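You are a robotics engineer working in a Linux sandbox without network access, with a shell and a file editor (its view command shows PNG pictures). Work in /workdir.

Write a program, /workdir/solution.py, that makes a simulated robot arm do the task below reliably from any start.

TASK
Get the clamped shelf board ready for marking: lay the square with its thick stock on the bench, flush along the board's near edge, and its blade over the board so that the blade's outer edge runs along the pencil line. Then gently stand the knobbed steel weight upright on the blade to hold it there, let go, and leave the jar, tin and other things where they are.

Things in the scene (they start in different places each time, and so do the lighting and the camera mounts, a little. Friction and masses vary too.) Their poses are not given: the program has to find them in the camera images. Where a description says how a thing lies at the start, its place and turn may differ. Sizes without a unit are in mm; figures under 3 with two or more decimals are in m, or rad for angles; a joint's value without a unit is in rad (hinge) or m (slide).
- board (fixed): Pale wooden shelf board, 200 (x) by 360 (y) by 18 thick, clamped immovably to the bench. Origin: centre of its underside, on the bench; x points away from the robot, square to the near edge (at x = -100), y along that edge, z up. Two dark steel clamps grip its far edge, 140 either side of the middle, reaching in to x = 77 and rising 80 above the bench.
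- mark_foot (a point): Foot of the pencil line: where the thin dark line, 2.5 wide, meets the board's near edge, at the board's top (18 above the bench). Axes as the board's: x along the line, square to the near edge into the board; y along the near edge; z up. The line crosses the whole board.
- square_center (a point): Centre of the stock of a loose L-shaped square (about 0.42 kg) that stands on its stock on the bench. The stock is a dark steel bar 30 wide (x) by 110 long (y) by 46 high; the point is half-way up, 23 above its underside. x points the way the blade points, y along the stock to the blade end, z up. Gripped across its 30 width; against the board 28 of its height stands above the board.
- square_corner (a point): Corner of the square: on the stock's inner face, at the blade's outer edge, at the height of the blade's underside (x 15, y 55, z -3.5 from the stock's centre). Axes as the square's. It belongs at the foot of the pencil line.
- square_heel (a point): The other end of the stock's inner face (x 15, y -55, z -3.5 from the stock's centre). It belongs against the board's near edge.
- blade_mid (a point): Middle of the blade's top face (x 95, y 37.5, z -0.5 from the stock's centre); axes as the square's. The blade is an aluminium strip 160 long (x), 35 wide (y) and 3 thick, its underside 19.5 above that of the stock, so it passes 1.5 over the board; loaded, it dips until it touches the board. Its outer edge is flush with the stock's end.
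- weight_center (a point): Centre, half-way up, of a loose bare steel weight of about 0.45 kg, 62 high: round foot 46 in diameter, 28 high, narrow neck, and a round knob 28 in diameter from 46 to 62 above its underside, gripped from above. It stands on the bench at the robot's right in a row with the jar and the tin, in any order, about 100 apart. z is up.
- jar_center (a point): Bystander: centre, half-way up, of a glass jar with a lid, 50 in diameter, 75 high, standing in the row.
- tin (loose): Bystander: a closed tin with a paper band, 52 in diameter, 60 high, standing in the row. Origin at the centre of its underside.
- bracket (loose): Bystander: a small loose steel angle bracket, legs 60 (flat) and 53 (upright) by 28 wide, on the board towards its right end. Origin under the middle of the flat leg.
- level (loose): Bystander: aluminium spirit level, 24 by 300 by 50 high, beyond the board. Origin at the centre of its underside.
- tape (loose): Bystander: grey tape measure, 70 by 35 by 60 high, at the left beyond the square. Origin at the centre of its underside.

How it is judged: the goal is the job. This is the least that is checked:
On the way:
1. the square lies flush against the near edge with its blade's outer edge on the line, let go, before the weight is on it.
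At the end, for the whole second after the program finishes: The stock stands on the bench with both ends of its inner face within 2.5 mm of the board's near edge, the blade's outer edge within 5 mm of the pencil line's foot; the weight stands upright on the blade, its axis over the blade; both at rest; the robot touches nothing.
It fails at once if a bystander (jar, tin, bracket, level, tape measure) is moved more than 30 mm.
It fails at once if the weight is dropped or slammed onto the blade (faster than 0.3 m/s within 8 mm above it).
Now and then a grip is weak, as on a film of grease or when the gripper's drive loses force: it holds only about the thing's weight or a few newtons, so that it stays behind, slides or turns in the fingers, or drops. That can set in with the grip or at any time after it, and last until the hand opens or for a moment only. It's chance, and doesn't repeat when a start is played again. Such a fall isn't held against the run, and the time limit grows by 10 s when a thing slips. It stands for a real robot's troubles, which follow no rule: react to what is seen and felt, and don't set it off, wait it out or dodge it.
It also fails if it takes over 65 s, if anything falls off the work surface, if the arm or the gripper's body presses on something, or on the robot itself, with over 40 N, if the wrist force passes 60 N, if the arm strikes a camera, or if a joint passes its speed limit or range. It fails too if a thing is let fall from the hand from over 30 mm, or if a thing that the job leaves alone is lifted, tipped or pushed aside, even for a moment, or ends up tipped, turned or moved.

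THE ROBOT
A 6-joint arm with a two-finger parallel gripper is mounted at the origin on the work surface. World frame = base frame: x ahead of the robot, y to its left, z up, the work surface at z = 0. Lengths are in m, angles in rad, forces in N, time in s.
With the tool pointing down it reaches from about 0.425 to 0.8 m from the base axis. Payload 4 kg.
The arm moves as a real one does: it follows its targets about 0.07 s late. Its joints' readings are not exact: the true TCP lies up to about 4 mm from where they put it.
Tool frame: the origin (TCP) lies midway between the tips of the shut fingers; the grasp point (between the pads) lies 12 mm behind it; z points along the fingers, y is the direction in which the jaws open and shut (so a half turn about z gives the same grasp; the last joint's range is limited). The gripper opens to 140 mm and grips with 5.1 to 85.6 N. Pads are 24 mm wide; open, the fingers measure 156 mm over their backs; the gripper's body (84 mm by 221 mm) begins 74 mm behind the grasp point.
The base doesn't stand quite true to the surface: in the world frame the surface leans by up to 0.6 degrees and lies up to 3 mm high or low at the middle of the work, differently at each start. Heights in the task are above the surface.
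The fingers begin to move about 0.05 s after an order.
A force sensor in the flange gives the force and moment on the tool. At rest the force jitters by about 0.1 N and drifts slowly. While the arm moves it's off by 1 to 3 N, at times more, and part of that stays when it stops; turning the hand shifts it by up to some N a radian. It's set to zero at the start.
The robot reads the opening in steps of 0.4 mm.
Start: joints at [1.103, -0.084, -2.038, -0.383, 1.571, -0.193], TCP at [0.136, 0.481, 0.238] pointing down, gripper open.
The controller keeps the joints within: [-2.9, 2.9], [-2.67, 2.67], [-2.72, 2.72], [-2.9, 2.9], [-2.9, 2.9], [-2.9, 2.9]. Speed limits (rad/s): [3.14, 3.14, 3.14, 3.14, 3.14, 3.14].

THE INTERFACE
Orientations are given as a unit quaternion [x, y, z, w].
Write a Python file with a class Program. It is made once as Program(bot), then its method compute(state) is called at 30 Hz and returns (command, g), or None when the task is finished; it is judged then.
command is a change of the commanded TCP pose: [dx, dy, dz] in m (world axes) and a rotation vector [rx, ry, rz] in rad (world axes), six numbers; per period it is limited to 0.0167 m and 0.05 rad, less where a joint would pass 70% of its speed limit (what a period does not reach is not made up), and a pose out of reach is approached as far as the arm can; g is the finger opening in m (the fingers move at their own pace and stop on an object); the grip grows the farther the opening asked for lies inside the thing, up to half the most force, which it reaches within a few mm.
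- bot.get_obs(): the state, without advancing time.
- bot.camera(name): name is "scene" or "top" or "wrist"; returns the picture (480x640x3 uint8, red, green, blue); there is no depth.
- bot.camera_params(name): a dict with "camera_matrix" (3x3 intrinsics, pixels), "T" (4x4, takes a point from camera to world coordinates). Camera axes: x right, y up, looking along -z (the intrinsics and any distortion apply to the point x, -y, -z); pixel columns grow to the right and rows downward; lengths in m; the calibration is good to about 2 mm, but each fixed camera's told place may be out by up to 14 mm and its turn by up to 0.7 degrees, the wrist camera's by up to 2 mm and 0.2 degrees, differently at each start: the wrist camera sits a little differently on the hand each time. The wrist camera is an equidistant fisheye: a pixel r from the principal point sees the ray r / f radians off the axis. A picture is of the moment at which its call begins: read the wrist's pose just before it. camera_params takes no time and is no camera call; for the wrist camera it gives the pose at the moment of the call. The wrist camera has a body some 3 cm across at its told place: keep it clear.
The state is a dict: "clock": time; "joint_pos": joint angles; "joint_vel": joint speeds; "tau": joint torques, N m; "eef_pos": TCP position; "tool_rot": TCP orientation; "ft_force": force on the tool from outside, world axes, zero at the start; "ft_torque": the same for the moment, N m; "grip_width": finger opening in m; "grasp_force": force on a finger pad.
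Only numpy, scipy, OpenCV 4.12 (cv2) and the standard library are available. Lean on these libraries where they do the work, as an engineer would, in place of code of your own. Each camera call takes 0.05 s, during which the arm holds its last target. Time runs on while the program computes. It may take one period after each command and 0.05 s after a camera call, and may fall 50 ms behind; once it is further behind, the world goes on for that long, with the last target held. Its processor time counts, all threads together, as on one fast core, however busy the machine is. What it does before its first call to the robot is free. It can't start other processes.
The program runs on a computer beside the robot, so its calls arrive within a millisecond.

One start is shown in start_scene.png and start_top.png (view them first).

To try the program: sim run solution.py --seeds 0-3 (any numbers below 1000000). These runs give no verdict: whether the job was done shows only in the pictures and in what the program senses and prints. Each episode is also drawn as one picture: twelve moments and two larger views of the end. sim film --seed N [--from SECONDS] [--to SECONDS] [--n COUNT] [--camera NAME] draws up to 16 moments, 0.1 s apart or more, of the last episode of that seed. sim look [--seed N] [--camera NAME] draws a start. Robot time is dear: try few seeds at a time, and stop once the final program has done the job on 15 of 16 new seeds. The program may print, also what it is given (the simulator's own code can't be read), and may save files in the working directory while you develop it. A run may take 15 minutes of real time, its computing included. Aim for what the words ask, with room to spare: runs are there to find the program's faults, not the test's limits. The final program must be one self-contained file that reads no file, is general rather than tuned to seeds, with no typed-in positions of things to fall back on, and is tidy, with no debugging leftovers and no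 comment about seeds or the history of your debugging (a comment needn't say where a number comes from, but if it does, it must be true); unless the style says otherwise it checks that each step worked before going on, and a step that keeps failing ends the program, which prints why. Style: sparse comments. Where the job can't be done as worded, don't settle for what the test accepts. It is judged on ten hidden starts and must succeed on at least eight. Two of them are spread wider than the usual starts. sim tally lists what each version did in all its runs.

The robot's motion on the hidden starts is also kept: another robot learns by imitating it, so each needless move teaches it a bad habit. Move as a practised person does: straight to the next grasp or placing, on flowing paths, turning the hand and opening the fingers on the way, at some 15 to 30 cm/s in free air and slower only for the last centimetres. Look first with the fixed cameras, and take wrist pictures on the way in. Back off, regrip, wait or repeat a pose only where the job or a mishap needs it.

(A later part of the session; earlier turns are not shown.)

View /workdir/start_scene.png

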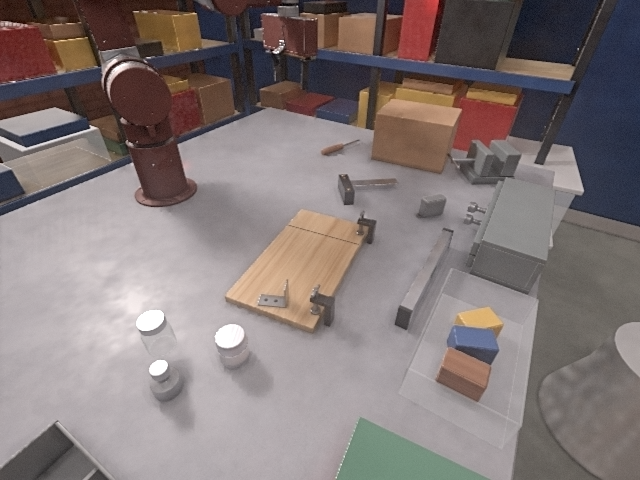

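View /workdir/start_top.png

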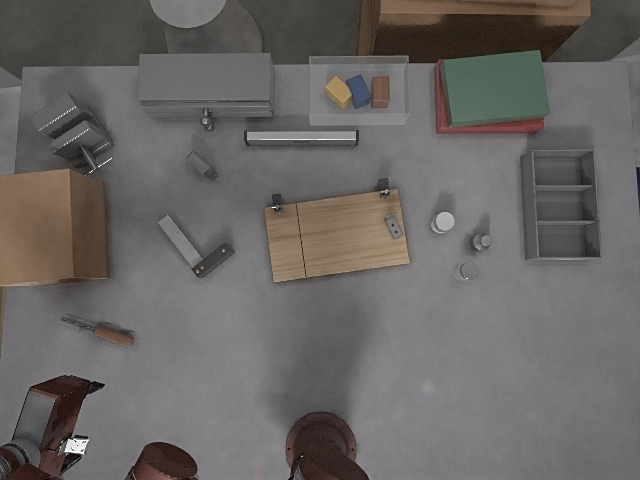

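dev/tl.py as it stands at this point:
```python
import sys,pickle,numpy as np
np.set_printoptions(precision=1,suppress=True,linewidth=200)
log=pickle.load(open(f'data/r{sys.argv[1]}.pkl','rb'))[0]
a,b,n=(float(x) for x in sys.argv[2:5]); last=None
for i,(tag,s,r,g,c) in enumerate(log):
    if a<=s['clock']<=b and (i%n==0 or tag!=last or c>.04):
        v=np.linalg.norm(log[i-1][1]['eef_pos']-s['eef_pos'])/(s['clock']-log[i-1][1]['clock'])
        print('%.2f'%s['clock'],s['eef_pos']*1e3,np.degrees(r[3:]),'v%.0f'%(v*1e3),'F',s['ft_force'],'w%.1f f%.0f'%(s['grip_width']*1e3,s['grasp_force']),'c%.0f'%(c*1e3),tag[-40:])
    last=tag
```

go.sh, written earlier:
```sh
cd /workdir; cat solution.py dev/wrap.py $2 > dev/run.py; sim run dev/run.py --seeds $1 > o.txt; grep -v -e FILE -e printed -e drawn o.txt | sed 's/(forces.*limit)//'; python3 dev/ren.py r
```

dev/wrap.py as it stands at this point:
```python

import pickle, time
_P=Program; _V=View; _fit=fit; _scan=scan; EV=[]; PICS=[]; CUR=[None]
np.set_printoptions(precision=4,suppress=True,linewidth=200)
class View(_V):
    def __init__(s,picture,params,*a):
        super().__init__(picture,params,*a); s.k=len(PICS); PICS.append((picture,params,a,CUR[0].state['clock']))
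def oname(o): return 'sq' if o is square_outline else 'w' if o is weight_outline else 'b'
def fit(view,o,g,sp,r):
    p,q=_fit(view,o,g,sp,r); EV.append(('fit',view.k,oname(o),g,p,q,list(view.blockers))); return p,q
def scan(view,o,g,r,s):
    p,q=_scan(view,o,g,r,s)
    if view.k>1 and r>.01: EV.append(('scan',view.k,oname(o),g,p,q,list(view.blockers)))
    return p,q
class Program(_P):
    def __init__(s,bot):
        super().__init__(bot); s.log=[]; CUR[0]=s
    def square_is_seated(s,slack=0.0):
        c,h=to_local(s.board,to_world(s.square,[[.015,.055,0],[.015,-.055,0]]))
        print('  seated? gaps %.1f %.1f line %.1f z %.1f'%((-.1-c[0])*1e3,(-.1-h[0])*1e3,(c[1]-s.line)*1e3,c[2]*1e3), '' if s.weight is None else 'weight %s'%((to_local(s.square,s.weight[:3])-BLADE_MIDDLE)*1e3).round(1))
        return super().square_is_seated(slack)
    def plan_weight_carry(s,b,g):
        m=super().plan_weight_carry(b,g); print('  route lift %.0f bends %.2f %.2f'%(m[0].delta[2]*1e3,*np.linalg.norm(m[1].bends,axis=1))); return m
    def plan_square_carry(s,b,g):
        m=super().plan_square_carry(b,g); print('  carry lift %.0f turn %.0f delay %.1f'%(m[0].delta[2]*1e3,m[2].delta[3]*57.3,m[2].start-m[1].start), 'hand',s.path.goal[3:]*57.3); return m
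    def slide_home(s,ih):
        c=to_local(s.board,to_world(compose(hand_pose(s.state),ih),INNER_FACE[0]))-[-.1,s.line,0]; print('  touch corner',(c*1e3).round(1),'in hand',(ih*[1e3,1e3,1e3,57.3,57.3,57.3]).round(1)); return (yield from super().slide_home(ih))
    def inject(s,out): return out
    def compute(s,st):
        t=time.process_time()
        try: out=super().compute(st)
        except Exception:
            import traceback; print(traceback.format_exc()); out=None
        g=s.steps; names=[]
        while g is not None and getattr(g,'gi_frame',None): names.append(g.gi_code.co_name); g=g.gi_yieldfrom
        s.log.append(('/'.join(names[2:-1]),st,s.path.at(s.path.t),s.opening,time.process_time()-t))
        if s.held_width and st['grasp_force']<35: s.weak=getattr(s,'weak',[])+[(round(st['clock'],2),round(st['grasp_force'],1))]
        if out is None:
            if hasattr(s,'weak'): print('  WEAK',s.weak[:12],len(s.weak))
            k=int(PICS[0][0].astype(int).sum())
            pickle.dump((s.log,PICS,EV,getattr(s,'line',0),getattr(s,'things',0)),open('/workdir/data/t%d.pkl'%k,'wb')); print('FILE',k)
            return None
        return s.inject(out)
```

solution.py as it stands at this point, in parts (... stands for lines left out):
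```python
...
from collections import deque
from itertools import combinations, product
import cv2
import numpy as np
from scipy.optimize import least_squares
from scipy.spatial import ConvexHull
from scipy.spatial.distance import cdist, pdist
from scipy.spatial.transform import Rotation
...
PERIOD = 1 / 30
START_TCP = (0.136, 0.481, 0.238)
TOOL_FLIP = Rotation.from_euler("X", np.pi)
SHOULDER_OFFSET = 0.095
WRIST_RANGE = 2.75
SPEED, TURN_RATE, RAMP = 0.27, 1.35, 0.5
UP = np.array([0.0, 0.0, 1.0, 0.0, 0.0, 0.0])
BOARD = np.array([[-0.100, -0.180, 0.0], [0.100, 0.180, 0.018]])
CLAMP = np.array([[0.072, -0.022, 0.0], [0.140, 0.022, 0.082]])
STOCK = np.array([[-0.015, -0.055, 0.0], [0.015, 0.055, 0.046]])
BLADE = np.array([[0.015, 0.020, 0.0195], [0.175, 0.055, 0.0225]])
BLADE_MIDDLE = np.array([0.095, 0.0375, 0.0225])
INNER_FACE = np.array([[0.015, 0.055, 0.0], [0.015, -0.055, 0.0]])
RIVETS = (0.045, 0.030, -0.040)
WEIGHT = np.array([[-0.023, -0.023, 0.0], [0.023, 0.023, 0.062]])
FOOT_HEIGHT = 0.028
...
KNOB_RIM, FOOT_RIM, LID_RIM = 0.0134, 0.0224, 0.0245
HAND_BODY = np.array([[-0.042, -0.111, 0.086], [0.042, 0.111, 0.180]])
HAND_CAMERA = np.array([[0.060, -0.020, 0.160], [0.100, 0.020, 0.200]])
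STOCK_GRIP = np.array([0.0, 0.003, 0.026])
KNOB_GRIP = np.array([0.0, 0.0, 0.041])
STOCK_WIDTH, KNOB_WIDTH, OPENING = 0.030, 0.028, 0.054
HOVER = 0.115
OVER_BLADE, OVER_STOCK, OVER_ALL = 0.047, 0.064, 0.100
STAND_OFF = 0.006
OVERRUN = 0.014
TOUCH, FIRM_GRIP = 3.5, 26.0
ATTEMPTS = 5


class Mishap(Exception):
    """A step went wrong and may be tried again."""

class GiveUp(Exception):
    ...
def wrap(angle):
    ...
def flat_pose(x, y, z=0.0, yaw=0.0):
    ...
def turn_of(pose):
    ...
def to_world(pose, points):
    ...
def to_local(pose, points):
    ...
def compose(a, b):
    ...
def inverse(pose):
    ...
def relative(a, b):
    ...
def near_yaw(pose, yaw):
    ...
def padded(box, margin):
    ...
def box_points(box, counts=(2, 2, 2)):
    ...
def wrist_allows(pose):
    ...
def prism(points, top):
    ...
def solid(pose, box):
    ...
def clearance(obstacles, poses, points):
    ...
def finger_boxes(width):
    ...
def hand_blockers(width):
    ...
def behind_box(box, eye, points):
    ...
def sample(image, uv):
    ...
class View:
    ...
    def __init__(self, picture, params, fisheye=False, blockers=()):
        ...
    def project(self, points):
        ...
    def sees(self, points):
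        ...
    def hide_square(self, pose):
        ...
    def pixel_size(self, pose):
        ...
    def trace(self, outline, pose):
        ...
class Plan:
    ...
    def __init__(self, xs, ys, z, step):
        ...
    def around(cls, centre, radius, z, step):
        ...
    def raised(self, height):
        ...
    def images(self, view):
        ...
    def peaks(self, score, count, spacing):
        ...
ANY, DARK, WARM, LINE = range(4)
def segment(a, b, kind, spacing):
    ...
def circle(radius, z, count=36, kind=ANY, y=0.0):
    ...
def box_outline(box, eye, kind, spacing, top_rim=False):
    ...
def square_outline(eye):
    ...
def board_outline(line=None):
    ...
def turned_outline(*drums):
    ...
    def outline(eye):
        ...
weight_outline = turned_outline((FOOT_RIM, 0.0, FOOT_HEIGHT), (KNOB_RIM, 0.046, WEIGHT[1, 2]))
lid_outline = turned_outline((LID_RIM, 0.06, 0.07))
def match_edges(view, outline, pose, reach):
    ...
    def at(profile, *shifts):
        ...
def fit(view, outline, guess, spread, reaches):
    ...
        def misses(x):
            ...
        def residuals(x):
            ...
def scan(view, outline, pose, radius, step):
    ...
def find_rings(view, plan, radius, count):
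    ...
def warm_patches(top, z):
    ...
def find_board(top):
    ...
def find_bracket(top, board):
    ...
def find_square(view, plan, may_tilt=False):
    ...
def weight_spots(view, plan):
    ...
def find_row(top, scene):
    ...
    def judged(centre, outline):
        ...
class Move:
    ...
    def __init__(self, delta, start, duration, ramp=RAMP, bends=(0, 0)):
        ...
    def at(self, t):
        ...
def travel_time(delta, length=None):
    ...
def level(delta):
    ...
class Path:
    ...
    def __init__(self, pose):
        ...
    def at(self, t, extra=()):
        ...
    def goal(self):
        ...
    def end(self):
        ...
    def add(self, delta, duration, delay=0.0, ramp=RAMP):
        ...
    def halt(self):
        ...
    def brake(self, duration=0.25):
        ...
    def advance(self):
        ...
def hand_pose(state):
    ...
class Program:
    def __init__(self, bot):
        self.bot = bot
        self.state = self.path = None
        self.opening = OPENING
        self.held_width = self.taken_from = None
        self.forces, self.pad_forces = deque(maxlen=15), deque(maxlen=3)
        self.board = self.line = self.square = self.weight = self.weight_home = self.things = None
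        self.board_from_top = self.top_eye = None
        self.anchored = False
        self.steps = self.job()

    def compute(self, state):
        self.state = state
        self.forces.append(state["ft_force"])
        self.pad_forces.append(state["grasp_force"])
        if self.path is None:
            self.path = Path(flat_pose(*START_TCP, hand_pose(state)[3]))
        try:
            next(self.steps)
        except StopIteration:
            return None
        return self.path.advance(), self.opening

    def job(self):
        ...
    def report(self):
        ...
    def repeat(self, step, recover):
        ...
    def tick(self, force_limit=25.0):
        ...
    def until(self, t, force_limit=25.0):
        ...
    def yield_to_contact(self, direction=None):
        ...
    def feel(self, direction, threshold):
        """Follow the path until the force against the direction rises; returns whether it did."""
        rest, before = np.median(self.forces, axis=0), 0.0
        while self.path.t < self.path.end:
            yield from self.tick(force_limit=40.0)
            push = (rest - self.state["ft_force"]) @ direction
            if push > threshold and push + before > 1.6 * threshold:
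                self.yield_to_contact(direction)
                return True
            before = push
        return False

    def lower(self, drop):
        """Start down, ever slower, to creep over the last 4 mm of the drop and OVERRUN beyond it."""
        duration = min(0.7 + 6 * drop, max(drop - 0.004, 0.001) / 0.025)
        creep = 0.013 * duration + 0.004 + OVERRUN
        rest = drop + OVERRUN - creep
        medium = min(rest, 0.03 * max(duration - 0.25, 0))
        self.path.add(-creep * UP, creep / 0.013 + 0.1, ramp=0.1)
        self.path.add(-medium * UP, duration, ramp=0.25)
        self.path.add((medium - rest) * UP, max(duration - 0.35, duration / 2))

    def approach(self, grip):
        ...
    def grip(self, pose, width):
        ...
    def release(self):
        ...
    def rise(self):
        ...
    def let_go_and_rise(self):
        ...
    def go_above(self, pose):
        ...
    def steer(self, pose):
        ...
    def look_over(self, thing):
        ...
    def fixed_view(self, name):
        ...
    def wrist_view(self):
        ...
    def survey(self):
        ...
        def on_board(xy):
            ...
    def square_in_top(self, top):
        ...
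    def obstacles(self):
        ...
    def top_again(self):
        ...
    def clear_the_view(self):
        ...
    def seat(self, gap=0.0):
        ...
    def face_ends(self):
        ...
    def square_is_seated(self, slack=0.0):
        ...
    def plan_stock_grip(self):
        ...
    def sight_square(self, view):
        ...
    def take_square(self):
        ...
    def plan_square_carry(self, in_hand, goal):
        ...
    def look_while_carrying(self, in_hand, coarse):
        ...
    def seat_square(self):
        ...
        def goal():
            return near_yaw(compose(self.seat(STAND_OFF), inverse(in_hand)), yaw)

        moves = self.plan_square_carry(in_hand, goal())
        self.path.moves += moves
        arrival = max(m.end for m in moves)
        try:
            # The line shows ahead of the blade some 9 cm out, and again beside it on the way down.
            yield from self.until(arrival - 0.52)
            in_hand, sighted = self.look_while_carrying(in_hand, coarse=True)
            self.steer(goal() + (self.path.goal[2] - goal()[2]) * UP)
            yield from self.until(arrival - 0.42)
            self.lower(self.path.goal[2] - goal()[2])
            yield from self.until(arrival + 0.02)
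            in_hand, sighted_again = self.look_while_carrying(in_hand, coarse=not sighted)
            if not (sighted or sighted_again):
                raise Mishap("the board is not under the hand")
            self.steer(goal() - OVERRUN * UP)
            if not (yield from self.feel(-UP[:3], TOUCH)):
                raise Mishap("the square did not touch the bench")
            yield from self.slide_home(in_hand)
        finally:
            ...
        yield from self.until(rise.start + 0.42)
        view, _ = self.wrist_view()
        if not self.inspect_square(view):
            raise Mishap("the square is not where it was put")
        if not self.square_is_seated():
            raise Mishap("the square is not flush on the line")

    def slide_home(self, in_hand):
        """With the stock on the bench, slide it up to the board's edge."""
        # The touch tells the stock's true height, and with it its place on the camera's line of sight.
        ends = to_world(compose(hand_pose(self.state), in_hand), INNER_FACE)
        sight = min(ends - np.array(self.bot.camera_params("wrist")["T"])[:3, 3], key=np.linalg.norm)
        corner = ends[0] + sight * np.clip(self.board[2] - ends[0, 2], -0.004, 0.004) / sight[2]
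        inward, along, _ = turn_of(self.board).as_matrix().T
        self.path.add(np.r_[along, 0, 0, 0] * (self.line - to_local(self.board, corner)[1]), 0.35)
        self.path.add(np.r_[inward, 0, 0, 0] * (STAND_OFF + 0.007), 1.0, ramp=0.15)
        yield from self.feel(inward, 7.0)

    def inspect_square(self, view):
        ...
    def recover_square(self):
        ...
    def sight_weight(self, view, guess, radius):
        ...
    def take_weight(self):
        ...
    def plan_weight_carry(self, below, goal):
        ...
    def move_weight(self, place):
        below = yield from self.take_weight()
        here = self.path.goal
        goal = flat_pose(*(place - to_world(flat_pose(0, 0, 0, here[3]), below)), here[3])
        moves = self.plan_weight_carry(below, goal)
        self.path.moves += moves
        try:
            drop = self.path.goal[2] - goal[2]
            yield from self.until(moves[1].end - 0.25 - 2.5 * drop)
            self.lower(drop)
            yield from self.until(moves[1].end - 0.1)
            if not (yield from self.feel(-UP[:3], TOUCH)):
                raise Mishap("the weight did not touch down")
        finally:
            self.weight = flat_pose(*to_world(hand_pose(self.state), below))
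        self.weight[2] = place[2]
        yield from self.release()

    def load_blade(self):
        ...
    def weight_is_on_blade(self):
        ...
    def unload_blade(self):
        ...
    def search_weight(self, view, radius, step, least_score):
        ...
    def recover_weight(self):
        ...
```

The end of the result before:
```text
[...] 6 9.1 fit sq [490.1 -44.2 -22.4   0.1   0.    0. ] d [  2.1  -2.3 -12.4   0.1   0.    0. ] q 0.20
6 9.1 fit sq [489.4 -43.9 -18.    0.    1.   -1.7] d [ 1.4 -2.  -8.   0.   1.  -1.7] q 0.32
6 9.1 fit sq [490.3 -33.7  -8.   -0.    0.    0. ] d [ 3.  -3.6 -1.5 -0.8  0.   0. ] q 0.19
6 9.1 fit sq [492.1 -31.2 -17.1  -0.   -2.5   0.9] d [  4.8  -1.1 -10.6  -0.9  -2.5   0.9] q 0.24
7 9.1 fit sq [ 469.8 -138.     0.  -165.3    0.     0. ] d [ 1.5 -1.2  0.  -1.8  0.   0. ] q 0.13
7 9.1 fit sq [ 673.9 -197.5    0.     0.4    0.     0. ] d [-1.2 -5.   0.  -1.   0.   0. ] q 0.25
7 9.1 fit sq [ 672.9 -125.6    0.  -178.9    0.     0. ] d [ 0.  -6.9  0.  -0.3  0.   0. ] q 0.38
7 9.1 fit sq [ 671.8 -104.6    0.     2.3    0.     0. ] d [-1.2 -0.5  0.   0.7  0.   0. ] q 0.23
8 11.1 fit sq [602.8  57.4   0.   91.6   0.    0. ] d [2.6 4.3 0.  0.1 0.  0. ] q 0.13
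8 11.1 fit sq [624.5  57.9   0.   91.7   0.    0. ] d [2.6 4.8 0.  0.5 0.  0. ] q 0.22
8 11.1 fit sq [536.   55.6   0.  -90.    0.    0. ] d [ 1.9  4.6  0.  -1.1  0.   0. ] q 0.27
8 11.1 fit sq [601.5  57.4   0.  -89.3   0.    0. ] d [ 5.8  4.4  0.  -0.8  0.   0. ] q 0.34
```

```bash
cd /workdir && cat > dev/t11.py <<'E'
import pickle,glob,numpy as np,cv2,os
np.set_printoptions(precision=1,suppress=True,linewidth=250)
for fn in sorted(glob.glob('data/r*.pkl'),key=os.path.getmtime)[-22:]:
    log=pickle.load(open(fn,'rb'))[0]
    for name in ('seat_square/feel','move_weight/feel'):
        idx=[i for i,l in enumerate(log) if l[0].endswith(name)]
        if not idx: continue
        a=idx[0]; b=a
        while log[b+1][0].endswith(name): b+=1
        F=np.array([l[1]['ft_force'][2] for l in log]); Z=np.array([l[1]['eef_pos'][2] for l in log])*1e3
        rest=np.median(F[a-14:a+1])
        print(fn[5:-4],name[:4],'rest %.1f'%rest,'h0 %.0f'%(Z[a]-Z[b+1]),'n',b-a,(F[a:b-5:3]-rest),'|',F[b-5:b+7]-rest)
E
python3 dev/t11.py 2>/dev/null
```

```text
r17 seat rest -3.4 h0 38 n 36 [-2.1  0.7 -0.8 -0.4  0.2 -0.8  0.   0.1  0.2  0.4  0.1] | [-0.2 -0.1  0.1 -0.2  2.1  3.1  4.3  6.3  3.7  0.1  0.5  1.6]
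r17 move rest -4.1 h0 61 n 33 [ 0.4 -0.1 -0.1 -1.3 -1.1 -0.7 -0.3 -0.9 -0.7 -0.3] | [ 0.1 -0.2 -0.3 -0.1  0.2  3.   3.6  6.7  3.6  3.4  4.2  5.4]
r21 seat rest -4.0 h0 57 n 37 [-0.9  1.8 -2.  -1.7 -0.6 -0.7  0.6 -0.7 -0.8 -0.6 -0.7] | [-0.2 -0.2 -0.4 -0.6 -0.9  5.7  4.7  9.2  3.6  0.3  1.9  0.4]
r21 move rest -3.9 h0 26 n 39 [ 0.3 -0.6  0.3  0.7 -0.4  0.2  0.3  0.   0.1  0.6  0.1 -0.1] | [0.1 0.4 0.1 1.  0.9 4.  4.3 8.1 3.6 4.  4.  4.4]
r19 seat rest -4.7 h0 38 n 37 [-0.9  1.1 -0.7 -1.6 -0.7 -0.4 -0.4  0.6 -0.2 -0.2 -0. ] | [-0.3 -0.3 -0.1 -0.2  2.3  3.3  5.2  9.4  3.8  0.7  0.5  0.9]
r19 move rest -5.3 h0 22 n 28 [ 0.9 -0.2  1.5  1.1  0.2  0.6  0.9  0.9] | [1.  0.6 0.8 1.  1.  3.2 5.  7.2 4.4 5.  5.4 6. ]
r20 seat rest -3.5 h0 52 n 43 [-1.   1.4 -1.8 -0.7 -0.3 -0.7 -1.6 -1.7 -1.1 -1.  -1.  -0.9 -1.1] | [-0.9 -0.8 -0.4 -1.   3.8  3.   5.6  8.8  2.9  0.3  0.6  0.5]
r20 move rest -3.7 h0 42 n 43 [ 1.  -1.  -0.2 -1.  -0.6 -0.2 -0.5 -0.1 -0.2  0.3 -0.1  0.2 -0.4] | [-0.1 -0.1  0.1  0.3  3.   3.3  4.2  6.9  3.5  3.6  4.2  4.7]
r22 seat rest -2.5 h0 56 n 36 [-0.6  2.4 -1.  -1.4 -1.   0.3 -1.3 -1.5 -1.3 -0.2 -0.7] | [-0.6 -1.1 -0.9 -0.7  1.4  2.8  4.6  9.   3.1  0.7  1.3  0.8]
r22 move rest -4.1 h0 26 n 37 [0.3 0.5 0.4 0.6 0.6 0.9 0.1 0.1 1.1 0.4 0.5] | [0.7 0.6 0.2 0.5 0.7 4.  4.7 6.6 3.2 3.9 4.5 5.4]
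r1 seat rest -3.9 h0 38 n 28 [-0.   2.1  0.2 -0.2 -0.1 -0.2 -0.8 -0.1] | [-0.1 -0.2 -0.4 -0.1 -0.4  3.5  6.   7.8  5.4  0.7  0.2  0.3]
r1 move rest -5.0 h0 24 n 35 [-0.3  0.5 -0.1  0.8  0.2  0.9  0.5  0.7  0.9  0.5] | [0.7 1.  1.3 1.  1.6 2.  4.1 6.5 3.9 4.7 5.8 5.7]
r4 seat rest -4.3 h0 34 n 33 [ 0.9  0.8 -0.8 -0.7 -1.  -0.5  0.2  0.1  0.1  0.4] | [ 0.2 -0.3 -0.1 -0.1 -0.4  4.1  4.5  7.1  4.5  0.8  0.5  2. ]
r4 move rest -3.7 h0 60 n 34 [ 0.  -0.4 -0.3 -2.  -1.5  0.3 -0.4 -0.7 -1.4 -0.5] | [-0.3 -0.9 -0.7 -0.4  0.6  2.4  4.5  7.4  3.5  3.3  3.7  4.8]
r6 seat rest -3.8 h0 36 n 24 [-0.2  2.   0.8 -0.9  0.2  0.2  0.2] | [0.2 1.  0.3 0.3 0.4 0.4 8.4 5.5 1.3 0.5 0.6 0.6]
r6 move rest -4.7 h0 66 n 40 [ 1.8  0.7 -0.4 -1.1 -0.8 -0.4  0.  -0.9 -1.3 -1.  -0.6 -0.7] | [-0.3 -0.6 -0.2  0.2  3.2  2.5  4.9  6.8  3.9  4.6  5.1  5.9]
r9 seat rest -5.2 h0 50 n 28 [ 0.9  3.  -1.  -0.8  0.8 -0.  -0.5 -0.7] | [1.  1.3 1.4 1.5 2.1 3.  3.8 3.2 1.2 2.6 2.1 1.3]
r9 move rest -4.5 h0 26 n 39 [1.1 0.6 0.9 1.3 0.7 0.5 0.5 0.8 0.6 0.5 0.8 0.8] | [0.7 1.1 0.5 0.9 1.1 3.5 4.6 7.2 4.  3.9 4.1 5.1]
r3 seat rest -4.5 h0 31 n 22 [-0.5  1.2 -0.5 -0.7 -0.4 -0.8] | [-0.6 -0.2  0.1  0.6  1.   3.   4.3  6.1  3.7  0.1  0.2 -0.4]
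r3 move rest -5.1 h0 19 n 30 [-0.6 -0.7  0.1  0.5  0.7 -0.1  0.3  0.5  0.1] | [-0.3  0.   0.  -0.3  3.6  2.7  5.4  6.8  4.3  4.4  5.4  5.7]
r2 seat rest -5.1 h0 40 n 37 [-0.4  2.   0.7  0.4  0.   0.   0.2  0.5  0.4  0.4  0.2] | [0.5 0.4 0.2 0.  0.7 3.6 4.1 6.8 4.  0.6 0.9 0.7]
r2 move rest -4.5 h0 58 n 31 [ 0.8  1.   0.6 -0.3 -0.4  0.4  0.4 -0.  -0.1] | [-0.2  0.4  0.4  0.4  0.7  4.3  4.1  7.7  4.1  3.4  4.6  6. ]
r129 seat rest -5.0 h0 39 n 25 [-0.4  0.8 -0.7 -1.2  0.5 -0.  -0.1] | [ 0.2  0.4  0.6  0.7  0.6  2.4  4.2  5.9  3.1 -0.5  0.4 -0.1]
r129 move rest -5.6 h0 21 n 30 [ 0.7  0.1  0.1  0.2  0.7 -0.  -0.5  0.2  0.1] | [0.3 0.2 0.3 1.  2.2 3.2 4.7 7.1 4.3 4.8 5.9 6.7]
r117 seat rest -3.9 h0 60 n 43 [ 0.2  1.3 -1.6 -1.5 -0.9  0.  -1.4 -1.3 -0.5 -0.3 -0.8 -0.4 -0.5] | [-0.5 -0.3  1.4  2.6  2.4  3.4  8.6 13.4  3.7  0.5  0.  -0.5]
r117 move rest -4.2 h0 59 n 28 [-0.1  0.  -0.6 -0.7  0.5  0.8  0.9  0.2] | [-0.2 -0.3  0.4  1.   1.3  2.9  4.5  6.7  3.3  4.1  5.1  5.6]
r135 seat rest -3.8 h0 30 n 24 [-0.3  0.9  0.4  0.9  0.7 -0.   0.2] | [-0.  -0.1  0.1  0.3  0.9  4.3  5.2  8.4  5.1  0.9 -0.1  1.1]
r135 move rest -4.5 h0 41 n 44 [ 0.3  0.  -0.3 -0.   0.3 -0.1 -1.  -1.  -0.4 -0.6 -0.8 -0.7  0. ] | [-0.1 -0.3 -0.4 -0.3 -0.2  3.3  3.9  7.7  3.8  4.1  4.5  4.5]
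r127 seat rest -4.6 h0 56 n 34 [ 0.6  1.6 -0.7 -1.1 -0.5  0.5 -0.3 -0.7 -0.2  0.4] | [-0.2 -0.1 -0.4 -0.2 -0.2  3.4  4.1  7.3  2.9  1.2  0.5  1.7]
r127 move rest -4.5 h0 24 n 32 [ 0.  -0.7 -0.1  0.2 -0.   0.   0.2  0.3 -0.1] | [-0.3 -0.2  0.2  0.4  3.6  2.7  5.8  7.3  4.2  3.7  4.2  5.1]
r132 seat rest -3.2 h0 36 n 34 [-1.   0.2 -1.6 -1.3 -0.5 -1.5 -0.8 -0.6 -0.5 -0.3] | [-0.7 -1.2 -0.8 -0.6 -0.6 -0.6  6.4  3.   0.3 -0.2 -0.2 -0.3]
r132 move rest -5.1 h0 24 n 35 [1.1 1.2 0.4 0.3 0.6 0.3 0.2 0.7 0.8 0.6] | [0.7 0.7 0.4 0.7 1.1 1.  4.8 3.1 3.2 4.4 5.5 6.6]
r113 seat rest -3.2 h0 56 n 34 [ 0.   0.1 -0.7 -2.  -1.6 -1.1 -1.1 -1.5 -1.9 -1.4] | [-1.2 -1.3 -1.4 -0.6  0.5  2.5  4.1  6.4  2.8  1.4 -0.1  0.8]
r113 move rest -5.6 h0 65 n 37 [ 1.  -0.9 -0.7 -0.7 -1.1  0.2  0.5  0.3 -0.3  0.4  0.4] | [-0.3 -0.2  0.3  0.6  4.4  3.2  6.2  8.5  5.1  5.   5.3  6.3]
r12 seat rest -4.9 h0 6 n 1 [] | [4.4 5.  6.3 6.  5.3 2.9 4.5 7.5 5.  2.9 5.1 6.9]
r12 move rest -3.1 h0 25 n 36 [ 0.6 -0.2 -0.3 -0.1  0.1  0.1 -0.5 -0.1 -0.5 -0.3 -0.1] | [-0.3 -0.6 -0.1  0.   1.7  1.5  4.4  6.3  3.1  2.5  3.   3.6]
r13 seat rest -4.8 h0 19 n 22 [-0.6  1.1  0.5  0.7  0.   0.2] | [0.3 0.3 0.4 0.  0.5 3.7 4.8 7.8 2.3 1.1 1.2 1.1]
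r13 move rest -4.7 h0 4 n 1 [] | [0.9 0.  5.  5.8 5.6 4.8 4.8 5.5 1.9 2.3 4.7 7. ]
r126 seat rest -3.1 h0 56 n 38 [-0.3  0.1 -2.2 -2.  -1.7 -0.7 -1.4 -1.1 -1.1 -0.4 -0.9] | [-0.8 -1.4 -1.3 -1.   3.8  3.5  7.4 12.9  2.  -1.1 -0.8 -1. ]
r126 move rest -3.7 h0 40 n 42 [ 0.6 -0.7  0.2 -0.2  1.  -0.2 -1.2 -0.5  0.4 -0.1  0.5 -0.1  0.7] | [0.5 0.  0.  0.4 0.2 2.2 4.8 6.6 3.2 2.9 4.1 4.8]
r100 seat rest -3.6 h0 37 n 23 [-0.7  1.5 -1.   0.2  0.5 -0.4] | [ 0.4  0.1  0.1 -0.2 -0.4  3.1  4.7  7.3  4.2  1.  -0.  -0.1]
r100 move rest -2.9 h0 67 n 42 [-0.3 -1.9 -2.2 -2.  -2.2 -1.2 -1.  -1.  -2.  -1.8 -1.  -2.1 -1.5] | [-1.6 -1.9 -1.6 -1.   1.9  3.2  5.5  6.7  2.9  2.5  3.5  4.1]
r207 seat rest -3.5 h0 15 n 3 [] | [  0.1  -0.    0.7  -4.9  -0.9   1.9   4.    3.5 -12.1  -8.1  -0.9   5.1]
```

```bash
cd /workdir && python3 - <<'E'
s=open('solution.py').read()
def rep(a,b):
    global s
    assert s.count(a)==1,a
    s=s.replace(a,b)
rep("TOUCH, FIRM_GRIP = 3.5, 26.0","CREEP = 0.013\nTOUCH, FIRM_GRIP = 5.0, 26.0")
rep('''            push = (rest - self.state["ft_force"]) @ direction
            if push > threshold''','''            # The force sensor errs more the faster the arm has just been moving.
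            speed = np.linalg.norm(self.path.at(self.path.t) - self.trail[0]) / (len(self.trail) * PERIOD)
            push = (rest - self.state["ft_force"]) @ direction - 50 * speed
            if push > threshold''')
s=s.replace("np.linalg.norm(self.path.at(self.path.t) - self.trail[0]) / (len(self.trail) * PERIOD)","np.linalg.norm(self.places[-1] - self.places[0]) / (len(self.places) * PERIOD)")
rep("self.forces, self.pad_forces = deque(maxlen=15), deque(maxlen=3)","self.forces, self.pad_forces, self.places = deque(maxlen=15), deque(maxlen=3), deque(maxlen=6)")
rep('''        self.pad_forces.append(state["grasp_force"])
''','''        self.pad_forces.append(state["grasp_force"])
        self.places.append(np.array(state["eef_pos"]))
''')
rep("creep = 0.013 * duration","creep = CREEP * duration")
rep("creep / 0.013 + 0.1","creep / CREEP + 0.1")
rep('''            if not (yield from self.feel(-UP[:3], TOUCH)):
                raise Mishap("the square did not touch the bench")
            yield from self.slide_home(in_hand)
''','''            gap = yield from self.touch_down(in_hand)
            yield from self.slide_home(in_hand, gap)
''')
rep('''    def slide_home(self, in_hand):
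''','''    def touch_down(self, in_hand):
        """Go on down until the stock stands on the bench; returns its gap to the board."""
        gap = STAND_OFF
        while (yield from self.feel(-UP[:3], TOUCH)):
            height = to_world(compose(hand_pose(self.state), in_hand), INNER_FACE)[:, 2].min() - self.board[2]
            if height < 0.010 or gap > 2.5 * STAND_OFF:
                return gap
            print("The stock has stopped short of the bench: standing further off the board.")
            gap += STAND_OFF
            back = turn_of(self.board).apply([-STAND_OFF, 0, 0.004])
            yield from self.until(self.path.add(np.r_[back, 0, 0, 0], 0.6).end)
            self.lower(height + back[2])
        raise Mishap("the square did not touch the bench")

    def slide_home(self, in_hand, gap):
''')
rep("self.path.add(np.r_[inward, 0, 0, 0] * (STAND_OFF + 0.007), 1.0, ramp=0.15)","self.path.add(np.r_[inward, 0, 0, 0] * (gap + 0.007), (gap + 0.007) / CREEP, ramp=0.15)")
rep("yield from self.feel(inward, 7.0)","yield from self.feel(inward, 6.5)")
open('solution.py','w').write(s)
w=open('dev/wrap.py').read().replace("def slide_home(s,ih):","def slide_home(s,ih,gap):").replace("super().slide_home(ih)","super().slide_home(ih,gap)")
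open('dev/wrap.py','w').write(w)
E
cat > dev/inj4.py <<'E'

_Q=Program
class Program(_Q):
    first=True
    def seat(s,gap=0.0): return super().seat(gap-0.010 if gap and s.first else gap)
    def slide_home(s,ih,gap):
        s.first=False
        return (yield from super().slide_home(ih,gap))
E
bash dev/go.sh 207; bash dev/go.sh 4 dev/inj4.py; python3 dev/tl.py 4 4 11 0.2;  python3 dev/t11.py | tail -4
```

```text
seed 207: ran (17.83 s, 0.23 s of it while the program computed)
  peaks : {'wrist_N': 12.35, 'joint_speed': 0.6}
      carry lift 81 turn 149 delay 0.0 hand [-57.8644   8.595    0.    ]
      touch corner [-4.6 -0.4  0.6] in hand [ -0.3  -0.5 -32.2 -90.   -0.    8.6]
      seated? gaps 0.9 0.4 line 0.1 z 0.0 
      route lift 65 bends 0.04 0.00
      seated? gaps 0.5 -0.6 line -0.1 z 0.0 weight [ 2.7 -1.4 -1.9]
      seated? gaps 0.5 -0.6 line -0.1 z 0.0 weight [ 2.7 -1.4 -1.9]
    Done. As last seen: stock 0.5 and -0.6 mm from the edge, blade -0.1 mm from the line, weight -1.4 mm from the blade's middle.
1 run
seed 4: ran (17.23 s, 0.3 s of it while the program computed)
  peaks : {'wrist_N': 18.87, 'joint_speed': 0.51}
      carry lift 56 turn 74 delay 0.0 hand [7.8953 0.     0.    ]
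    The stock has stopped short of the bench: standing further off the board.
      touch corner [-0.6  0.3  0. ] in hand [ -3.4  -1.8 -29.  -90.   -0.   -0. ]
      seated? gaps 0.5 0.7 line -0.2 z 0.0 
      route lift 101 bends 0.00 0.00
      seated? gaps -0.2 -0.7 line -0.6 z 0.0 weight [ 3.6 -0.4 -1.3]
      seated? gaps -0.2 -0.7 line -0.6 z 0.0 weight [ 3.6 -0.4 -1.3]
    Done. As last seen: stock -0.2 and -0.7 mm from the edge, blade -0.6 mm from the line, weight -0.4 mm from the blade's middle.
1 run
5.73 [485.6 -25.5  59.8] [82.5 -0.  -0. ] v80 F [ 1.2 -0.8 -4.1] w29.9 f43 c24 seat_square/touch_down/feel
6.12 [488.9 -25.8  41.7] [82.7 -0.  -0. ] v65 F [-2.3 -0.5 13.6] w29.9 f43 c0 seat_square/touch_down/until
6.75 [480.4 -25.   46.3] [82.7 -0.  -0. ] v1 F [ 0.8 -0.3 -4.8] w29.9 f43 c0 seat_square/touch_down/feel
7.98 [481.6 -25.1  24.3] [82.7 -0.  -0. ] v11 F [-0.8  0.8  3.3] w29.9 f43 c1 re/slide_home/slide_home/slide_home/feel
8.28 [481.9 -25.6  24.3] [82.7 -0.  -0. ] v7 F [-8.4  1.3  4.3] w29.9 f43 c0 seat_square/release
8.45 [483.5 -25.9  25.6] [82.7 -0.  -0. ] v3 F [1.  0.4 0.2] w46.7 f0 c0 seat_square/until
8.88 [480.6 -25.2  62.7] [82.7 -0.  -0. ] v218 F [ 0.6  0.6 -0.3] w54.0 f0 c24 e/move_weight/take_weight/approach/until
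10.37 [ 632.7 -260.6  106.3] [82.7 -0.  -0. ] v93 F [ 0.9 -0.9 -0.3] w54.0 f0 c24 blade/move_weight/take_weight/grip/until
10.78 [ 637.2 -265.    78.8] [82.7  0.   0. ] v116 F [ 0.3 -0.6 -0.9] w54.0 f0 c0 _blade/move_weight/take_weight/grip/feel
r100 seat rest -3.6 h0 37 n 23 [-0.7  1.5 -1.   0.2  0.5 -0.4] | [ 0.4  0.1  0.1 -0.2 -0.4  3.1  4.7  7.3  4.2  1.  -0.  -0.1]
r100 move rest -2.9 h0 67 n 42 [-0.3 -1.9 -2.2 -2.  -2.2 -1.2 -1.  -1.  -2.  -1.8 -1.  -2.1 -1.5] | [-1.6 -1.9 -1.6 -1.   1.9  3.2  5.5  6.7  2.9  2.5  3.5  4.1]
r207 move rest -4.5 h0 40 n 41 [ 0.3 -0.1 -0.5  0.1  0.2  0.3  0.3 -0.4 -0.1  0.3 -0.3 -0.3] | [-0.   0.5  0.1  0.4  3.6  2.6  6.9  8.3  4.7  4.4  4.4  4.8]
r4 move rest -3.9 h0 63 n 41 [ 0.3 -0.4 -1.1 -0.2 -1.1 -0.3 -0.7 -0.4 -0.6  0.1 -0.3 -0.7] | [-0.7 -0.5 -0.1  0.   2.6  3.4  6.4  8.   3.8  3.   3.6  4.6]
```

```bash
cd /workdir && awk 'length>120{print FILENAME": "FNR}' solution.py; sim run solution.py --seeds 208-215 | sed 's/(forces.*limit)//' | grep -v "printed:"
```

```text
seed 208: ran (17.54 s, 0.38 s of it while the program computed)
  peaks : {'wrist_N': 9.72, 'joint_speed': 0.34}
    Done. As last seen: stock 0.3 and -0.2 mm from the edge, blade -1.2 mm from the line, weight -0.3 mm from the blade's middle.
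seed 209: ran (20.17 s, 0.38 s of it while the program computed)
  peaks : {'wrist_N': 21.31, 'joint_speed': 0.42}
    3.4 s: the grip has gone weak.
    3.6 s: the load slipped out of the fingers.
    Done. As last seen: stock -0.0 and -0.5 mm from the edge, blade -0.9 mm from the line, weight 0.1 mm from the blade's middle.
seed 210: ran (17.08 s, 0.35 s of it while the program computed)
  peaks : {'wrist_N': 19.48, 'joint_speed': 0.59}
    Done. As last seen: stock -0.2 and -0.9 mm from the edge, blade -0.5 mm from the line, weight -0.7 mm from the blade's middle.
seed 211: ran (18.79 s, 0.26 s of it while the program computed)
  peaks : {'wrist_N': 14.84, 'joint_speed': 0.55}
    Done. As last seen: stock -0.4 and -0.9 mm from the edge, blade -0.0 mm from the line, weight -1.9 mm from the blade's middle.
seed 212: ran (16.79 s, 0.29 s of it while the program computed)
  peaks : {'wrist_N': 19.92, 'joint_speed': 0.58}
    Done. As last seen: stock 0.3 and 0.6 mm from the edge, blade 0.7 mm from the line, weight -0.2 mm from the blade's middle.
seed 213: ran (17.59 s, 0.26 s of it while the program computed)
  peaks : {'wrist_N': 23.24, 'joint_speed': 0.36}
    Done. As last seen: stock 0.2 and 0.1 mm from the edge, blade -1.9 mm from the line, weight -1.1 mm from the blade's middle.
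seed 214: ran (16.52 s, 0.23 s of it while the program computed)
  peaks : {'wrist_N': 15.3, 'joint_speed': 0.3}
    Done. As last seen: stock -0.2 and -0.6 mm from the edge, blade -0.1 mm from the line, weight -1.7 mm from the blade's middle.
seed 215: ran (15.81 s, 0.24 s of it while the program computed)
  peaks : {'wrist_N': 10.27, 'joint_speed': 0.38}
    Done. As last seen: stock 0.3 and 0.6 mm from the edge, blade -0.5 mm from the line, weight -1.1 mm from the blade's middle.
seed 208 drawn, picture: /workdir/pics/film_125_208.png
seed 209 drawn, picture: /workdir/pics/film_125_209.png
seed 210 drawn, picture: /workdir/pics/film_125_210.png
seed 211 drawn, picture: /workdir/pics/film_125_211.png
seed 212 drawn, picture: /workdir/pics/film_125_212.png
seed 213 drawn, picture: /workdir/pics/film_125_213.png
seed 214 drawn, picture: /workdir/pics/film_125_214.png
seed 215 drawn, picture: /workdir/pics/film_125_215.png
8 run
```

```bash
cd /workdir && sim run solution.py --seeds 216-223 | sed 's/(forces.*limit)//' | grep -v "printed:"; sim tally | tail -2; python3 - <<'E'
import cv2,glob,numpy as np
ims=[]
for i in range(208,224):
    f=sorted(glob.glob(f'/workdir/pics/film_*_{i}.png'))[-1]; im=cv2.imread(f)[675:]
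    t=np.hstack([im[:330,90:560],cv2.resize(im[110:330,780:1100],(480,330))]); cv2.putText(t,str(i),(5,320),0,.8,(0,255,255),2); ims.append(cv2.resize(t,None,fx=.7,fy=.7,interpolation=cv2.INTER_AREA))
ims+=[ims[0]*0]*2
cv2.imwrite('/workdir/a.png',np.vstack([np.hstack(ims[i:i+3]) for i in range(0,18,3)]))
E
```

View /workdir/a.png

```text
seed 216: ran (16.33 s, 0.27 s of it while the program computed)
  peaks : {'wrist_N': 13.63, 'joint_speed': 0.33}
    Done. As last seen: stock -0.3 and -0.8 mm from the edge, blade -0.6 mm from the line, weight 0.2 mm from the blade's middle.
seed 217: ran (16.6 s, 0.33 s of it while the program computed)
  peaks : {'wrist_N': 12.15, 'joint_speed': 0.33}
    Done. As last seen: stock 0.2 and 0.3 mm from the edge, blade -1.7 mm from the line, weight -0.7 mm from the blade's middle.
seed 218: ran (16.9 s, 0.27 s of it while the program computed)
  peaks : {'wrist_N': 15.91, 'joint_speed': 0.28}
    Done. As last seen: stock -0.1 and -0.5 mm from the edge, blade -0.2 mm from the line, weight -0.1 mm from the blade's middle.
seed 219: ran (16.0 s, 0.27 s of it while the program computed)
  peaks : {'wrist_N': 12.39, 'joint_speed': 0.6}
    Done. As last seen: stock -0.1 and -0.5 mm from the edge, blade -0.1 mm from the line, weight -0.8 mm from the blade's middle.
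seed 220: ran (16.54 s, 0.21 s of it while the program computed)
  peaks : {'wrist_N': 17.32, 'joint_speed': 0.51}
    Done. As last seen: stock -0.4 and -0.7 mm from the edge, blade 0.1 mm from the line, weight -2.5 mm from the blade's middle.
seed 221: ran (16.12 s, 0.26 s of it while the program computed)
  peaks : {'wrist_N': 20.67, 'joint_speed': 0.61}
    Done. As last seen: stock 0.4 and 0.3 mm from the edge, blade -0.1 mm from the line, weight 0.0 mm from the blade's middle.
seed 222: ran (17.82 s, 0.36 s of it while the program computed)
  peaks : {'wrist_N': 12.31, 'joint_speed': 0.3}
    Done. As last seen: stock 0.6 and 0.7 mm from the edge, blade 1.8 mm from the line, weight -1.7 mm from the blade's middle.
seed 223: ran (16.58 s, 0.22 s of it while the program computed)
  peaks : {'wrist_N': 24.4, 'joint_speed': 0.38}
    Done. As last seen: stock 0.3 and 0.2 mm from the edge, blade -0.1 mm from the line, weight -0.1 mm from the blade's middle.
seed 216 drawn, picture: /workdir/pics/film_133_216.png
seed 217 drawn, picture: /workdir/pics/film_133_217.png
seed 218 drawn, picture: /workdir/pics/film_133_218.png
seed 219 drawn, picture: /workdir/pics/film_133_219.png
seed 220 drawn, picture: /workdir/pics/film_133_220.png
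seed 221 drawn, picture: /workdir/pics/film_133_221.png
seed 222 drawn, picture: /workdir/pics/film_133_222.png
seed 223 drawn, picture: /workdir/pics/film_133_223.png
8 run
version 17, dev/run.py: 1 runs, on seeds 4; peak wrist force 19 N, highest fall 0 mm, largest shift of a thing to be left alone 0 mm
version 18, solution.py as it stands: 16 runs, on seeds 208-223; peak wrist force 24 N, highest fall 0 mm, largest shift of a thing to be left alone 0 mm
```

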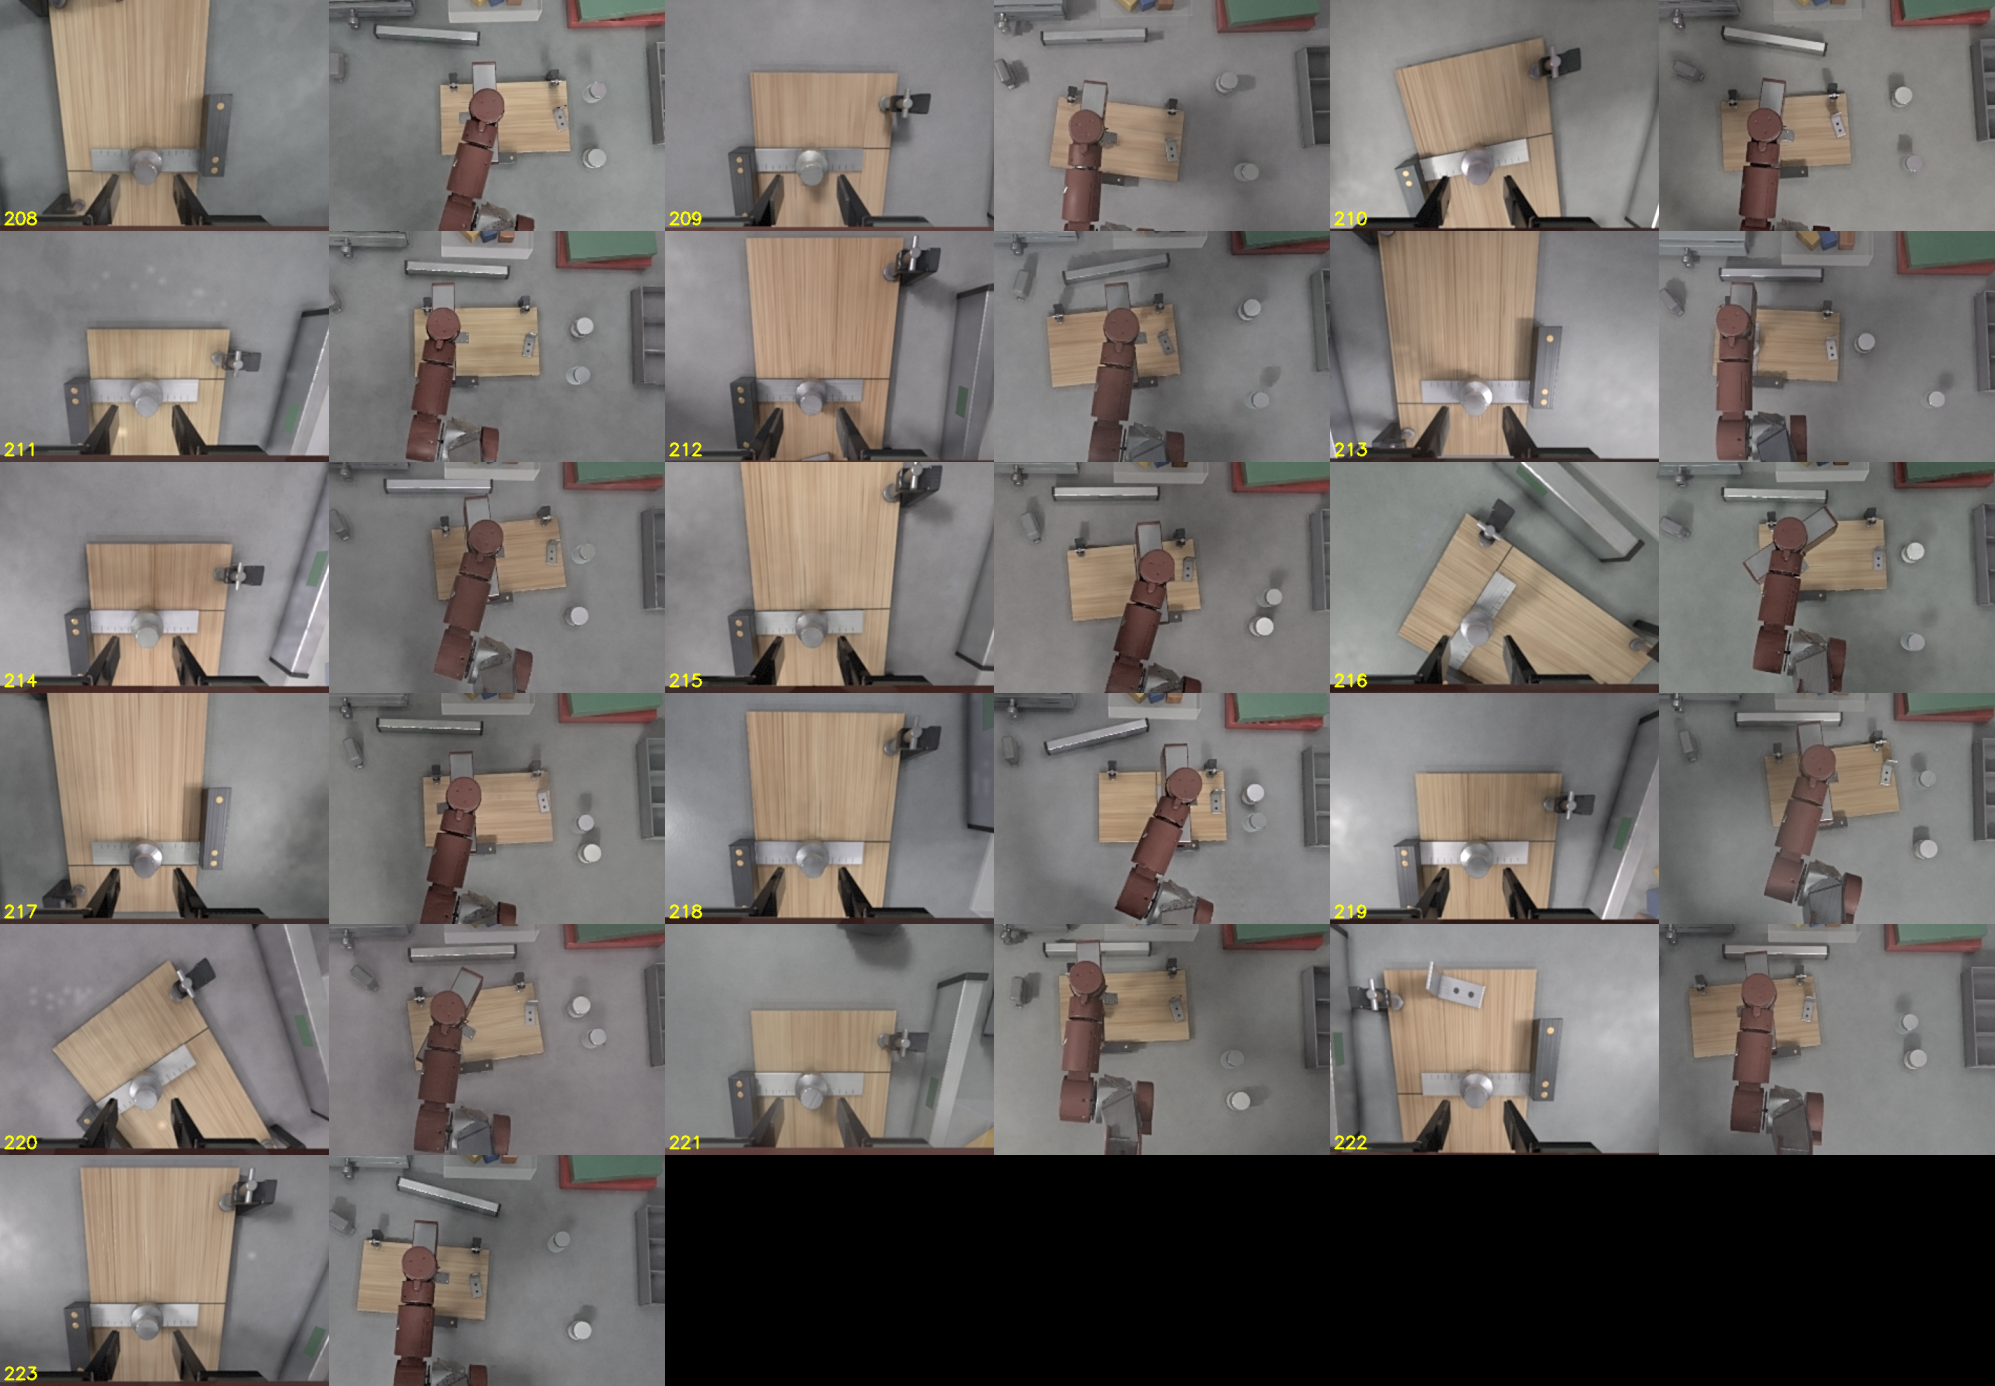

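```bash
cd /workdir && grep -n -i -E "seed|debug|open\(|pickle|todo" solution.py; grep -n "^import\|^from" solution.py; grep -n "#" solution.py | grep -v -- "-----"; wc -l solution.py; sim tally | tail -9
```

```text
6:from collections import deque
7:from itertools import combinations, product
9:import cv2
10:import numpy as np
11:from scipy.optimize import least_squares
12:from scipy.spatial import ConvexHull
13:from scipy.spatial.distance import cdist, pdist
14:from scipy.spatial.transform import Rotation
35:# Rims show a little inside their nominal radii.
232:# An outline maps an eye point to rows of: point (3), tangent (3), kind of edge.
233:# Seen from the eye, the thing lies to the left of the tangent.
339:    # Bevels and blur shift each kind of edge by some tenths of a pixel; those shifts are fitted too.
629:        # While the load is still over its place, a fading grip is best met by putting it back.
656:            # The force sensor errs more the faster the arm has just been moving.
783:        # The cardboard box at the side of the bench is tall enough to meet the hand's body.
832:                # With the camera at the blade's end, the blade and the line are seen best.
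837:        # Next to something tall, the hand leans along the stock or stands off towards the blade.
862:            # The top camera errs about alike for the square and for the board.
865:        # Beside the board, the jaws must draw the stock away from it and not squeeze it against it.
872:        # The jaws have centred the stock and turned its sides parallel to them.
925:            # The line shows ahead of the blade some 9 cm out, and again beside it on the way down.
965:        # The touch tells the stock's true height, and with it its place on the camera's line of sight.
1116 solution.py
version 10, dev/run.py: 2 runs, on seeds 2-3; peak wrist force 28 N, highest fall 2 mm, largest shift of a thing to be left alone 0 mm
version 11, dev/run.py: 4 runs, on seeds 117,127,129,132; peak wrist force 16 N, highest fall 0 mm, largest shift of a thing to be left alone 0 mm
version 12, dev/run.py: 6 runs, on seeds 100,113,126-127,132,135; peak wrist force 19 N, highest fall 0 mm, largest shift of a thing to be left alone 0 mm
version 13, dev/run.py: 2 runs, on seeds 12-13; peak wrist force 21 N, highest fall 63 mm, largest shift of a thing to be left alone 0 mm
version 14, solution.py: 8 runs, on seeds 200-207; peak wrist force 20 N, highest fall 16 mm, largest shift of a thing to be left alone 0 mm
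version 15, dev/run.py: 1 runs, on seeds 207; peak wrist force 15 N, highest fall 16 mm, largest shift of a thing to be left alone 0 mm
version 16, dev/run.py: 1 runs, on seeds 207; peak wrist force 12 N, highest fall 0 mm, largest shift of a thing to be left alone 0 mm
version 17, dev/run.py: 1 runs, on seeds 4; peak wrist force 19 N, highest fall 0 mm, largest shift of a thing to be left alone 0 mm
version 18, solution.py as it stands: 16 runs, on seeds 208-223; peak wrist force 24 N, highest fall 0 mm, largest shift of a thing to be left alone 0 mm
```

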